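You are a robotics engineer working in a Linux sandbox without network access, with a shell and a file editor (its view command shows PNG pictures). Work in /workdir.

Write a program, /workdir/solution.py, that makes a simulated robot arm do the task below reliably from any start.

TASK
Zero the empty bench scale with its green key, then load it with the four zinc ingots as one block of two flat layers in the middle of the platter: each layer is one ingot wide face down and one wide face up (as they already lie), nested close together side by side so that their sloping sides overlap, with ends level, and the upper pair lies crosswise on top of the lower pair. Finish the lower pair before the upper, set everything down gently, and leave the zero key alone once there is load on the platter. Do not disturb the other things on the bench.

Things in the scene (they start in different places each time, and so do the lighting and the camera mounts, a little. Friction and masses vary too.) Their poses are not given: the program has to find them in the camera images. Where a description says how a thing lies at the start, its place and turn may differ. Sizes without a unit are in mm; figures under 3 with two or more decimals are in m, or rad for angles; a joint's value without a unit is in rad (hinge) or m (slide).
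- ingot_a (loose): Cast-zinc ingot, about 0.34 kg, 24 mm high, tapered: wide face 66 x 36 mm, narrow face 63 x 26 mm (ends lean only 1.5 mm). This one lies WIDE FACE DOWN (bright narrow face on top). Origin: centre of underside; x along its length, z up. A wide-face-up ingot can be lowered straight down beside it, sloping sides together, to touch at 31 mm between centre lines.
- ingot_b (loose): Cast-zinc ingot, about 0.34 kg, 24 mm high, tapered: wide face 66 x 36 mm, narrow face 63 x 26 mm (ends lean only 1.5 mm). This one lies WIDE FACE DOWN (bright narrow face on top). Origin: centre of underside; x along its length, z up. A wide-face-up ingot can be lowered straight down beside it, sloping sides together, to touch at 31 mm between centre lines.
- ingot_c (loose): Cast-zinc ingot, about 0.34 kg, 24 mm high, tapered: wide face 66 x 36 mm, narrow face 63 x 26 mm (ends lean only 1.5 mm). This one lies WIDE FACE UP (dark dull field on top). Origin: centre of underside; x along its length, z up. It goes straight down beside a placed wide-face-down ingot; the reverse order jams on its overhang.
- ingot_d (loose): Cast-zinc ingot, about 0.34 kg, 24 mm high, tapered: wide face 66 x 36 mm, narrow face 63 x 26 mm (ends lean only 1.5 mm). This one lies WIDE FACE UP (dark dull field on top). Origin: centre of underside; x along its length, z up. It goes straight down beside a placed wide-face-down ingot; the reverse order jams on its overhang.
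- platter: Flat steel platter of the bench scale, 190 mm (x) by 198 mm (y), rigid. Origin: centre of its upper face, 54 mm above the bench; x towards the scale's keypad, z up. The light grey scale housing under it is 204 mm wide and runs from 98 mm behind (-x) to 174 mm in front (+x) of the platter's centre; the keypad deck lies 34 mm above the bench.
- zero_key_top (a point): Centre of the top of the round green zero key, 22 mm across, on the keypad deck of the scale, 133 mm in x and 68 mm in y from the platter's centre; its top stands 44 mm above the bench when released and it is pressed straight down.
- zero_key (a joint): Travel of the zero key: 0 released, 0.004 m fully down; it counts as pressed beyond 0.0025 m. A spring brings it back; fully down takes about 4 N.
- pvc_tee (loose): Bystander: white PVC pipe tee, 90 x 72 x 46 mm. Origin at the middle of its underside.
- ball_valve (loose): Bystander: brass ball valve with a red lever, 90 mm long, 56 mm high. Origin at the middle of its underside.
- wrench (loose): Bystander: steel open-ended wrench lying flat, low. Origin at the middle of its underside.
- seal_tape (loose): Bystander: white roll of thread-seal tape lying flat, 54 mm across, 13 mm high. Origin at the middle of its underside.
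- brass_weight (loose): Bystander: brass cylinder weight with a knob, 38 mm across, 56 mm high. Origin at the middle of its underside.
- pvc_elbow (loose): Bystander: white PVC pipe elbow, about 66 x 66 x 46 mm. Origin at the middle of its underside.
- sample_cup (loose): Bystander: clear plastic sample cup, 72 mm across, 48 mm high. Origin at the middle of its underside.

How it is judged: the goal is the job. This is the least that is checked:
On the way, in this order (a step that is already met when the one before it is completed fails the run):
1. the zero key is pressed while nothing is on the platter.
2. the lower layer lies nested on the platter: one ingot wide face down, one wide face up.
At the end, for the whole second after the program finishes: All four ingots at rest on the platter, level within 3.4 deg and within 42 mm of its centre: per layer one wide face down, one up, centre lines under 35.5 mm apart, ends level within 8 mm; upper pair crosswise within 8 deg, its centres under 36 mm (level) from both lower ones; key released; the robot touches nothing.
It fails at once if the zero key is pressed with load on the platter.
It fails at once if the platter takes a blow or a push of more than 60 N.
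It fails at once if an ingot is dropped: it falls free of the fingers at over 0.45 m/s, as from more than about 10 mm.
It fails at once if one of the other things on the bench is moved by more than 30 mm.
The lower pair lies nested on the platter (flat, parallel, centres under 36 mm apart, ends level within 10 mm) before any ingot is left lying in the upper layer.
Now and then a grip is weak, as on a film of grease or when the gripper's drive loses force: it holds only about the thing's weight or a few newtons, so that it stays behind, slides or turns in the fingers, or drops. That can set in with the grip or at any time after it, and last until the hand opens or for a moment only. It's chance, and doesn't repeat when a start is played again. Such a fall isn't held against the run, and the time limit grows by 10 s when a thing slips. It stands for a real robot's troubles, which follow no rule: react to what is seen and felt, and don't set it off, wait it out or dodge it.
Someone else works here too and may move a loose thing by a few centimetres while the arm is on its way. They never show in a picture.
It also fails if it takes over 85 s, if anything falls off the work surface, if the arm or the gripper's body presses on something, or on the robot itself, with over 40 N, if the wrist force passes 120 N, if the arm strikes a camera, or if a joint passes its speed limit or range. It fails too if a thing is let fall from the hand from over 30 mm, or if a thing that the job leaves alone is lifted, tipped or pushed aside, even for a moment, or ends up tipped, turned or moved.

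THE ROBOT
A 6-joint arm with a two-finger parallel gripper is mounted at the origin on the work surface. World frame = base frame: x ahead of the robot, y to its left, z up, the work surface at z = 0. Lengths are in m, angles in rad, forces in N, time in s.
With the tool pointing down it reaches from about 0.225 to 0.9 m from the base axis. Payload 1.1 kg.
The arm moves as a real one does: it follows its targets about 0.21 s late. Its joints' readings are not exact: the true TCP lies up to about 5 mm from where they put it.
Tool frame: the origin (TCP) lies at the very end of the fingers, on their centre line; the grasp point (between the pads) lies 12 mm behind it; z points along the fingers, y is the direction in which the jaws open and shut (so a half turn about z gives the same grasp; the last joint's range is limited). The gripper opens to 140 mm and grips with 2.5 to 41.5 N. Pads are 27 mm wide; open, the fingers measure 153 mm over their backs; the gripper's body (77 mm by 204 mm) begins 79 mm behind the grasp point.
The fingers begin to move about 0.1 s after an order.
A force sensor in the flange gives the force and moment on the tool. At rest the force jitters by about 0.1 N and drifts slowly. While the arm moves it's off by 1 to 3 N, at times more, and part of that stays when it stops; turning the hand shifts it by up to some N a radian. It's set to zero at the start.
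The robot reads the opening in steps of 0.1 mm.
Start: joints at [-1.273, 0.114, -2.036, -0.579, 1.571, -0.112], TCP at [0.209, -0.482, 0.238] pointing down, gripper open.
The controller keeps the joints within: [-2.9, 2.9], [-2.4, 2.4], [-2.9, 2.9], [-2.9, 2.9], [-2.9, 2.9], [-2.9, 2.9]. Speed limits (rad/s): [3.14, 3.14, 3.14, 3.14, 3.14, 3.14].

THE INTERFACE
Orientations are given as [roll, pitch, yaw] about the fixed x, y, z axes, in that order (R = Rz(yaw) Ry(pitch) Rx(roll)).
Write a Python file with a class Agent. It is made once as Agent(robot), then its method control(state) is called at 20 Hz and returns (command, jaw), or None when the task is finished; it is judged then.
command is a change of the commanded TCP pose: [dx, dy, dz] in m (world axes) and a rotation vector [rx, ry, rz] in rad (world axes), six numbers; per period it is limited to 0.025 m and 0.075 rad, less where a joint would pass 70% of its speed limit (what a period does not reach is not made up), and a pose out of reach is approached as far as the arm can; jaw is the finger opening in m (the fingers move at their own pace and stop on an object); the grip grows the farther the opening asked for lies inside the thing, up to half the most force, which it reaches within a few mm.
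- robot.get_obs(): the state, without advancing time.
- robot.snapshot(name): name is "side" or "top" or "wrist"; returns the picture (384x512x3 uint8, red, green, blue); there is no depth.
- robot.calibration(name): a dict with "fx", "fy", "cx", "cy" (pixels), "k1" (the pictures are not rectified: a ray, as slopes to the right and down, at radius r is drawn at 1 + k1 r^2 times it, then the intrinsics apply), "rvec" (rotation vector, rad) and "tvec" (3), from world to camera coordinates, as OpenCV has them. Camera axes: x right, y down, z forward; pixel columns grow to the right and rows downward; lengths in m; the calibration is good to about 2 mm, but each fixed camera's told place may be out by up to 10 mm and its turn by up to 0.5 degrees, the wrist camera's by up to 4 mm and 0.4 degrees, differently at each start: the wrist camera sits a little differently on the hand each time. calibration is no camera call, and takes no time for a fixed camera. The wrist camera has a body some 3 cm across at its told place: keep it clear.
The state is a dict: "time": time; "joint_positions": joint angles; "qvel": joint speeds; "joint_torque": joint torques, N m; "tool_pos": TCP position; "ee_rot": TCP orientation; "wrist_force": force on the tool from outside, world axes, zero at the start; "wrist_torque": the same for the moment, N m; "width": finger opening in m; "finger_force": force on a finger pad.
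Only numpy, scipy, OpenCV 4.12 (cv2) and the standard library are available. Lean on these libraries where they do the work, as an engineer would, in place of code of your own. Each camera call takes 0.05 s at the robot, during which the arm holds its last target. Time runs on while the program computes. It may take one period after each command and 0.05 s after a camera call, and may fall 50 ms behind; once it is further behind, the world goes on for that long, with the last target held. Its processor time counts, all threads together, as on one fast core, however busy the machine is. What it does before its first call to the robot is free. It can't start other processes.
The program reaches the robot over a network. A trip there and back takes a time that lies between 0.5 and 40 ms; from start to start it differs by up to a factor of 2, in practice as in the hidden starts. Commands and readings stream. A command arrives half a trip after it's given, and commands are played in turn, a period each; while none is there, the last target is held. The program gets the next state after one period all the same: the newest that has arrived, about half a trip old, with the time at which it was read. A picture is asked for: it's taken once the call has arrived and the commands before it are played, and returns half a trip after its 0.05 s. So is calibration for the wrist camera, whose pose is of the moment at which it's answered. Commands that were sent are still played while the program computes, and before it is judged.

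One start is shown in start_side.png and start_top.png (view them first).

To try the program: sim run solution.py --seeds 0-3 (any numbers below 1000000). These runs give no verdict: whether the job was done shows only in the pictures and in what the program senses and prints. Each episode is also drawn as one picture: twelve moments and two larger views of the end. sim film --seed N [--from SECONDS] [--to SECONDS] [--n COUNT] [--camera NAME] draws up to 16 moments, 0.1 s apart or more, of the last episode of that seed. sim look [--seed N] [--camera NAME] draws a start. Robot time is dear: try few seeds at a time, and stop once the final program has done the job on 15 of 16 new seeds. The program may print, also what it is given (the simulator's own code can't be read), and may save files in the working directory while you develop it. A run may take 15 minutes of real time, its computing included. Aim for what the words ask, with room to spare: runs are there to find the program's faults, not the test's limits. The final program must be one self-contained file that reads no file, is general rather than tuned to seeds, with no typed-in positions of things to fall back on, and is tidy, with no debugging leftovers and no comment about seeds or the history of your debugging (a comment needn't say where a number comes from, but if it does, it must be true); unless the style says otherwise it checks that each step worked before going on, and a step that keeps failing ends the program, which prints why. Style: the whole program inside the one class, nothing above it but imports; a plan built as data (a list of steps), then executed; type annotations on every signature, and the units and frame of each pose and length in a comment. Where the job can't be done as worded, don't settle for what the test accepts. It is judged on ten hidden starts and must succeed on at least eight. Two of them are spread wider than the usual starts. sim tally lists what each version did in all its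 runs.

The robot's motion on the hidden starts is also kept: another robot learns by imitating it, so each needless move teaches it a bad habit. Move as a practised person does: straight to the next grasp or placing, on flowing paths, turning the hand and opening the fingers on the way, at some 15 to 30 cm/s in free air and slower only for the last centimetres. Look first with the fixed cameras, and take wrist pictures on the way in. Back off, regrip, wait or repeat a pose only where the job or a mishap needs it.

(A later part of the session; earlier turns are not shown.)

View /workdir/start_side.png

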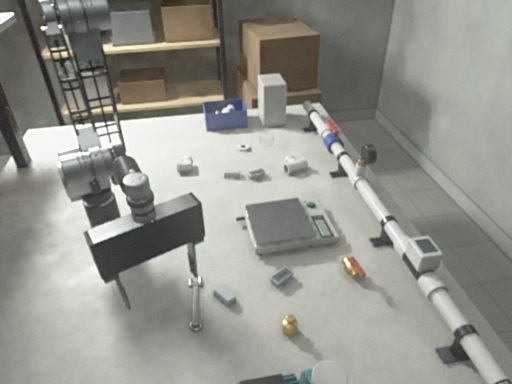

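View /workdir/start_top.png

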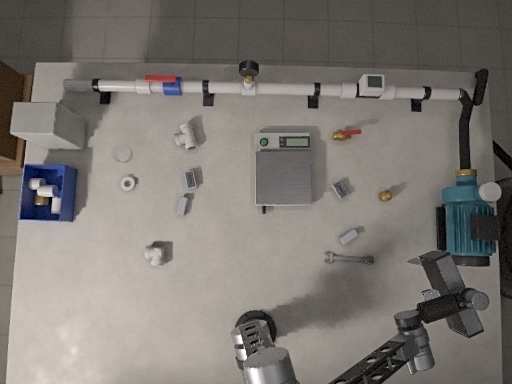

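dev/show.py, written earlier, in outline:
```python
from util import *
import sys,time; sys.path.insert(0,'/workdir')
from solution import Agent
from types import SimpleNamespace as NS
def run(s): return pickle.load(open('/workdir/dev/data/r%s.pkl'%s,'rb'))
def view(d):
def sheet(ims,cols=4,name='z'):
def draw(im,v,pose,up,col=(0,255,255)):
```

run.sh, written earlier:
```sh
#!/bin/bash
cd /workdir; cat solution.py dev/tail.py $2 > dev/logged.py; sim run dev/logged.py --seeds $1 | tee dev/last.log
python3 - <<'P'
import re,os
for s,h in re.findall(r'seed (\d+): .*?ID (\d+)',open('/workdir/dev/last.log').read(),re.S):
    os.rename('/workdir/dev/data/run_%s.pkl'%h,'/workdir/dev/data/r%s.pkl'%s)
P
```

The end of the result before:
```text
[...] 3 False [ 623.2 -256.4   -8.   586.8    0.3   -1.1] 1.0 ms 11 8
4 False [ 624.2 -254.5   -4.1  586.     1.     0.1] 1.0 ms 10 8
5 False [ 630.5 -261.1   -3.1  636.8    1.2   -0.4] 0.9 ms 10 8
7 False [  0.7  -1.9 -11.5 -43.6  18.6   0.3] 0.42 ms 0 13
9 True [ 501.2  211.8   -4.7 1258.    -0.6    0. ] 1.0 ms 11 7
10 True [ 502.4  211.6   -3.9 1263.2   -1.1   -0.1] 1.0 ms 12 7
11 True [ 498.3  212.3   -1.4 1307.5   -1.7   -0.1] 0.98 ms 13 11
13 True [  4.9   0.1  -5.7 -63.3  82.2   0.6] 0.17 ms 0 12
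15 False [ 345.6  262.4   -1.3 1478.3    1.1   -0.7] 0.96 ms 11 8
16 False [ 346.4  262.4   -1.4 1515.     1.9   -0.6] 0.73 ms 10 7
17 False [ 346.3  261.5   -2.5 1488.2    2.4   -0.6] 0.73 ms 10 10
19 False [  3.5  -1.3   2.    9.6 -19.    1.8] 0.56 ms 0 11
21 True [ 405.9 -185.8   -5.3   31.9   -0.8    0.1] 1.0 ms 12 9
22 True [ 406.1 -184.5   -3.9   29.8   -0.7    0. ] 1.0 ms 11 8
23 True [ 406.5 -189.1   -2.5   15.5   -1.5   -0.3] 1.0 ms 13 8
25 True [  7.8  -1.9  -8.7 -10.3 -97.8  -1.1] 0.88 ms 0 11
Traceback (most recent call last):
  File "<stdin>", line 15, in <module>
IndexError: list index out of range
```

```bash
cd /workdir; dev/run.sh 18-19; cd dev; python3 -c "
from show import *
fits(18);fits(19)" | cut -c1-170 | head -120; python3 show.py 18 1 99
```

View /workdir/pics/z.png

```text
seed 18: ran (33.72 s, 0.33 s of it while the program computed)
  peaks (forces smoothed over 0.04 s; joint_speed as a share of its limit): {'wrist_N': 19.71, 'joint_speed': 0.46}; upsets: ['ingot_a was moved 35 mm at 3.6 s']
  printed:
    ID 90544
    Done: centre lines 31.4 mm apart below, 33.0 mm above.
seed 19: ran (35.3 s, 0.17 s of it while the program computed)
  peaks (forces smoothed over 0.04 s; joint_speed as a share of its limit): {'wrist_N': 16.75, 'joint_speed': 0.44}
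  printed:
    ID 32213
    7.0 s, pick lower ingot, wide face down: the ingot is not seen lying flat with its proper face up
    Done: centre lines 32.2 mm apart below, 32.7 mm above.
seed 18 drawn, picture: /workdir/pics/film_29_18.png
seed 19 drawn, picture: /workdir/pics/film_29_19.png
2 run
3 6.0 D [615.3 297.5  -0.4 359.8] q0.31 d [-1.3 -9.6 -0.4 10.7  0.   0.3] hand [  8.7  14.8 -96.2  81.1]
3 6.0 D [642.8 324.1  -3.2 353. ] q0.85 d [-0.7 -0.7 -1.3  4.  -0.2 -0.2] hand [ 42.4  32.8 -99.1  74.4]
3 6.0 D [653.1 293.8  -1.4 371.9] q0.23 d [  -4.6    8.2    0.5 -151.7    0.1   -0. ] hand [ 44.1   0.8 -97.4  93.2]
4 6.7 D [642.7 322.8  -4.  366.8] q0.98 d [-0.5 -1.3 -0.8 13.8  1.4 -0.1] hand [  1.8  -0.6 -71.9  14.2]
5 9.8 D [ 471.8   63.7   76.2 -203.2] q0.81 d [ -0.2  -0.3   1.4 -12.9  67.2   2.4] hand [  0.2  -0.3  -3.7 -13. ]
5 9.8 D [ 479.9   62.5   80.1 -190.6] q0.69 d [  2.3  -0.    1.   -0.2 -37.2  -2.7] hand [ 8.5 -0.   0.2 -0.3]
5 9.8 D [ 477.5   62.6   75.4 -202.6] q0.79 d [  -0.4   -0.4   -1.7  -10.4 -126.4   -4. ] hand [  6.   -0.4  -4.5 -12.3]
5 9.8 D [ 477.6   62.5   75.6 -204.5] q0.67 d [   1.8   -0.4   -1.4  -12.4 -264.3   -2.9] hand [  6.1  -0.4  -4.2 -14.1]
5 9.8 D [ 471.7   63.8   75.7 -217.6] q0.90 d [ -2.1  -0.2   0.1 -28.  199.7  -1.9] hand [  0.1  -0.2  -4.1 -27.5]
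5 9.8 D [ 471.9   63.7   76.3 -200.3] q0.85 d [ -0.1  -0.3   0.4 -10.1  69.2   2.1] hand [  0.3  -0.3  -3.6 -10.1]
5 9.8 D [ 471.8   63.7   76.5 -202.5] q0.85 d [  1.5  -0.3   0.8 -12.3 -69.9   4.3] hand [  0.2  -0.3  -3.3 -12.3]
5 9.8 D [ 472.2   64.8   80.3 -248.1] q0.65 d [  2.2   0.8   4.8 -55.2  15.3  17.4] hand [  0.4   0.8   0.5 -58.1]
5 9.8 D [ 472.2   64.3   81.4 -237.8] q0.44 d [  2.9   0.3   6.2 -43.9 -41.4  23.4] hand [  0.5   0.3   1.5 -47.8]
5 9.8 D [ 469.7   64.6   80.3 -201.6] q0.77 d [ 2.3  0.1  4.4 -9.2 50.3  6.9] hand [ -2.    0.1   0.5 -11.6]
5 9.8 D [ 477.3   62.5   75.  -208.9] q0.69 d [  1.7  -0.5   4.9 -15.6  26.5  -6.1] hand [  5.8  -0.5  -4.9 -18.6]
5 9.8 D [ 476.9   62.5   74.5 -209. ] q0.75 d [   2.2   -0.6    5.   -16.  -103.7   -6.6] hand [  5.4  -0.6  -5.4 -18.7]
5 9.8 D [ 477.3   62.5   75.2 -204.4] q0.75 d [   3.8   -0.5    6.   -12.4 -263.5   -5. ] hand [  5.8  -0.5  -4.7 -14.1]
5 9.8 D [ 471.8   63.6   75.8 -202.3] q0.85 d [ -0.8  -0.4   8.  -12.4 202.   -0.9] hand [  0.2  -0.4  -4.1 -12.1]
5 9.8 D [ 471.8   63.7   76.3 -202. ] q0.88 d [ -0.2  -0.4   8.4 -11.9  68.1   0.1] hand [  0.2  -0.4  -3.6 -11.9]
5 9.8 D [ 471.9   63.8   77.4 -202.4] q0.83 d [  0.3  -0.2   9.5 -12.3 -54.9   3.1] hand [  0.4  -0.2  -2.5 -12.3]
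5 9.8 D [ 468.1   64.4   77.9 -191.6] q0.60 d [ -3.2  -0.3   9.   -1.4 -34.6   0.2] hand [-3.5 -0.3 -2.  -1.5]
5 9.8 D [ 471.8   64.    78.1 -206.2] q0.62 d [  0.5  -0.   10.3 -14.9 -52.5   9.6] hand [  0.2  -0.   -1.8 -16.2]
5 9.8 D [ 469.2   64.9   79.4 -207.1] q0.81 d [ -2.2   0.3  10.  -13.5  63.8   9.6] hand [ -2.5   0.3  -0.4 -17.2]
6 10.6 D [ 467.8   56.3   52.6 -206. ] q0.92 d [ -0.1   0.2  -5.3   2.9 -13.8   1.9] hand [-0.2 -0.2 -8.8 -8.9]
7 11.1 D [ 467.4   56.4   52.5 -200.9] q0.77 d [1.2 0.8 0.5 9.2 1.6 0.1] hand [  2.5  -0.3 -11.7  -6.2]
8 12.8 U [ 609.1 -259.4   -6.1 -677.1] q0.96 d [-1.6 -4.5 -6.1 21.1 -0.6  0. ] hand [  18.8  -17.5 -106.1  -19. ]
9 13.2 U [ 608.1 -257.6   -6.3 -667.8] q1.00 d [-1.9  0.7 -0.2  9.3 -0.7  0.1] hand [ -2.8  -1.4 -75.4  11.2]
10 16.4 U [ 443.1   53.6  102.5 -205.4] q1.00 d [  1.9  -0.7   3.8   6.8 -45.3  -1.6] hand [ 2.4 -0.7 -1.4  5.3]
10 16.4 D [ 468.3   56.8   52.7 -198.5] q1.00 d [ 0.7  0.6  0.1  2.3  3.1 -0.1] hand [ 26.1   7.7 -51.4  12.1]
11 18.0 D [ 468.8   56.5   54.4 -197.6] q0.98 d [ 0.6 -0.2  1.7  0.9 -0.1  0.3] hand [35.8 -0.7 -4.2  5.7]
11 18.0 U [ 438.2   63.5   52.6 -200.1] q1.00 d [ 1.3  0.4  0.5 -2.  -1.3 -0.3] hand [ 4.4 -0.1 -6.   3.2]
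12 19.5 D [  470.    370.8    -1.4 -1271.9] q0.96 d [ -1.5  -1.8  -1.4 -50.2   0.7  -0.1] hand [ -25.    12.2 -101.2 -143.3]
13 20.0 D [  470.3   370.8    -3.8 -1261.3] q0.96 d [ 0.1  0.2 -2.3 10.6  1.6 -0.2] hand [ -0.3  -0.8 -71.6   1.5]
14 23.1 D [  450.8    51.8    91.6 -1751.9] q0.94 d [-0.4 -0.4 -5.3  6.3 23.7  1.8] hand [ -0.3  -0.4 -10.6   5.1]
15 24.4 D [  452.2    44.5    77.1 -1771.1] q0.92 d [-0.6  1.2  1.  -0.9 -0.5 -0.4] hand [ -0.6   2.2 -12.1   4.6]
16 26.1 U [  474.1  -334.8    -7.8 -2656.3] q1.00 d [  0.8  -0.7  -7.8 -38.3  -0.5  -0. ] hand [  15.    22.5 -129.8  -99.6]
17 26.7 U [  473.9  -333.7    -5.9 -2649.4] q1.00 d [-0.3 -1.   1.9  6.9 -0.9 -0.2] hand [  0.8  -1.9 -71.5   1.2]
18 30.1 U [  457.9    67.8   125.  -1782.3] q1.00 d [  1.4  -0.7   4.1   3.4 -34.8  -2.1] hand [ 0.9 -0.7 -1.3  3.4]
18 30.1 D [  452.3    43.8    76.6 -1777.9] q0.94 d [ 0.7  0.2 -0.5 -6.8 -0.1 -0.1] hand [ 25.3  -1.  -49.8   7.8]
19 31.8 D [  452.3    43.9    77.3 -1775.2] q0.96 d [-0.1 -0.   0.7  2.7 -1.4  0.2] hand [32.2  0.9 -5.6  6.1]
19 31.8 U [  460.7    75.9    76.6 -1780.8] q1.00 d [-0.5  1.1  0.6 -2.7 -2.3 -0.3] hand [-0.8  2.4 -6.1  0.5]
3 7.0 D [ 322.5  338.4   -0.8 -890.8] q0.67 d [ -3.7   0.2  -0.8 -18.1  -1.4   0.3] hand [-28.4  -3.8 -97.4 -52.3]
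3 7.0 D [ 321.5  339.    -3.  -918.5] q0.67 d [ -0.7   0.2  -1.  -45.9  -1.1  -1.5] hand [-29.6  -4.2 -99.6 -80.1]
3 7.0 D [ 272.5  382.1   -0.5 -807. ] q0.69 d [ 5.1 -9.9  1.6 65.7  0.1 -0.1] hand [-94.4 -11.8 -96.9  31.5]
4 7.6 D [ 322.6  339.1   -2.5 -921.7] q0.94 d [ -2.1   0.3  -0.4 -49.    0.5  -0. ] hand [  -4.9    0.4 -102.5  -52.5]
4 7.6 D [  266.4   393.2    -2.4 -2197.3] q0.48 d [ 3.8  6.7 -0.3 71.6 -0.3 -0. ] hand [  -82.4    -7.6  -102.2 -1328.1]
5 7.6 D [ 322.2  338.9   -4.1 -918.9] q0.94 d [-0.1 -0.5 -1.7  2.8  0.7  0. ] hand [  -4.9   -0.5 -107.5  -49.7]
6 8.2 D [ 322.6  339.    -3.9 -914. ] q0.96 d [ 0.2  0.4  0.3  4.9  0.6 -0.1] hand [ -0.2  -1.  -77.3  -0.1]
7 11.8 D [ 566.6  -48.8   73.7 -232.7] q0.90 d [-0.3 -0.3  2.3 -0.6 23.7  3. ] hand [ 0.1 -0.3 -3.3 -1.8]
8 13.2 D [ 574.   -55.5   52.9 -233.4] q0.96 d [  0.1  -0.3   1.  -14.4   0.7  -0.1] hand [  2.5  -0.5  -4.2 -16.2]
9 14.6 U [ 539.7 -350.4   -2.4 -417.7] q0.81 d [ -6.7  -2.4  -2.4 105.9  -0.4   0.3] hand [   4.   -28.  -102.7   78. ]
10 15.2 U [ 539.1 -348.9   -5.2 -426.6] q1.00 d [-1.2  1.1 -2.8 -8.9 -1.1 -0.2] hand [ -3.4   1.  -74.1   4.1]
11 18.3 U [ 543.6  -56.6  100.  -237.3] q1.00 d [  0.7  -0.7   2.8   0.5 -25.5  -1.9] hand [ 0.9 -0.7 -2.4  1. ]
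11 18.3 D [ 575.4  -54.8   54.4 -191.3] q0.83 d [ 1.3  0.9  1.5 42.2  0.8 -0.2] hand [ 31.2   8.5 -48.1  47.1]
12 19.9 D [ 576.5  -55.5   54.6 -214.1] q0.85 d [  1.2  -0.4   0.2 -22.9  -0.1   0. ] hand [ 34.8  -1.3  -4.5 -22.8]
12 19.9 U [ 545.   -48.7   52.3 -190.9] q1.00 d [ 0.7 -0.   0.4 -0.6 -2.3 -0.2] hand [ 2.6 -0.6 -6.8  0.4]
13 21.2 D [ 605.5 -231.5   -0.4  836.4] q0.77 d [ -4.9   1.4  -0.4 -36.2  -0.3  -0.1] hand [ -14.4  -16.5 -100.8   73.3]
14 21.7 D [ 603.9 -231.7   -2.9  880.7] q0.90 d [-1.2  1.1 -2.5 44.2  1.1  0.3] hand [ -4.4   2.5 -76.9  35.6]
15 24.3 D [ 566.1  -44.5   88.5 1344.8] q1.00 d [-0.3 -0.5 -8.3 -4.6 -0.8  3.3] hand [ -0.   -0.5 -13.4  -5. ]
16 25.6 D [ 564.8  -36.5   74.9 1363.1] q0.85 d [ 0.  -0.6 -1.  -5.6 -1.1  0.8] hand [  0.   -1.9 -13.5 -10.7]
17 27.5 U [553.6 401.2  -8.1 616.3] q0.81 d [-0.4  3.5 -8.1 92.7 -0.5 -0.1] hand [  12.7   26.3 -130.7   35.6]
18 28.1 U [553.3 398.5  -7.1 606.8] q1.00 d [-1.8 -2.   1.1 -9.5 -1.  -0.2] hand [ -3.3  -1.5 -70.4  -2.5]
19 31.8 U [ 559.7  -56.4  128.1 1347.9] q1.00 d [  1.5  -0.7   4.3   8.1 -50.2  -1.7] hand [ 1.8 -0.7 -1.1  9.4]
19 31.8 D [ 564.6  -36.3   75.6 1373.7] q0.94 d [ 0.2  0.2  0.7 10.6 -2.6  0.2] hand [ 22.3  -0.8 -53.7  35.3]
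20 33.5 D [ 564.9  -36.2   77.2 1365.8] q0.83 d [ 0.1 -0.2  1.6 -7.8 -2.3  0.2] hand [33.1 -1.7 -4.3  2. ]
20 33.5 U [ 559.8  -68.6   75.7 1369.5] q0.83 d [-0.2 -0.9 -0.2 -3.8 -3.  -0.4] hand [ 0.4 -3.4 -5.7  5.6]
```

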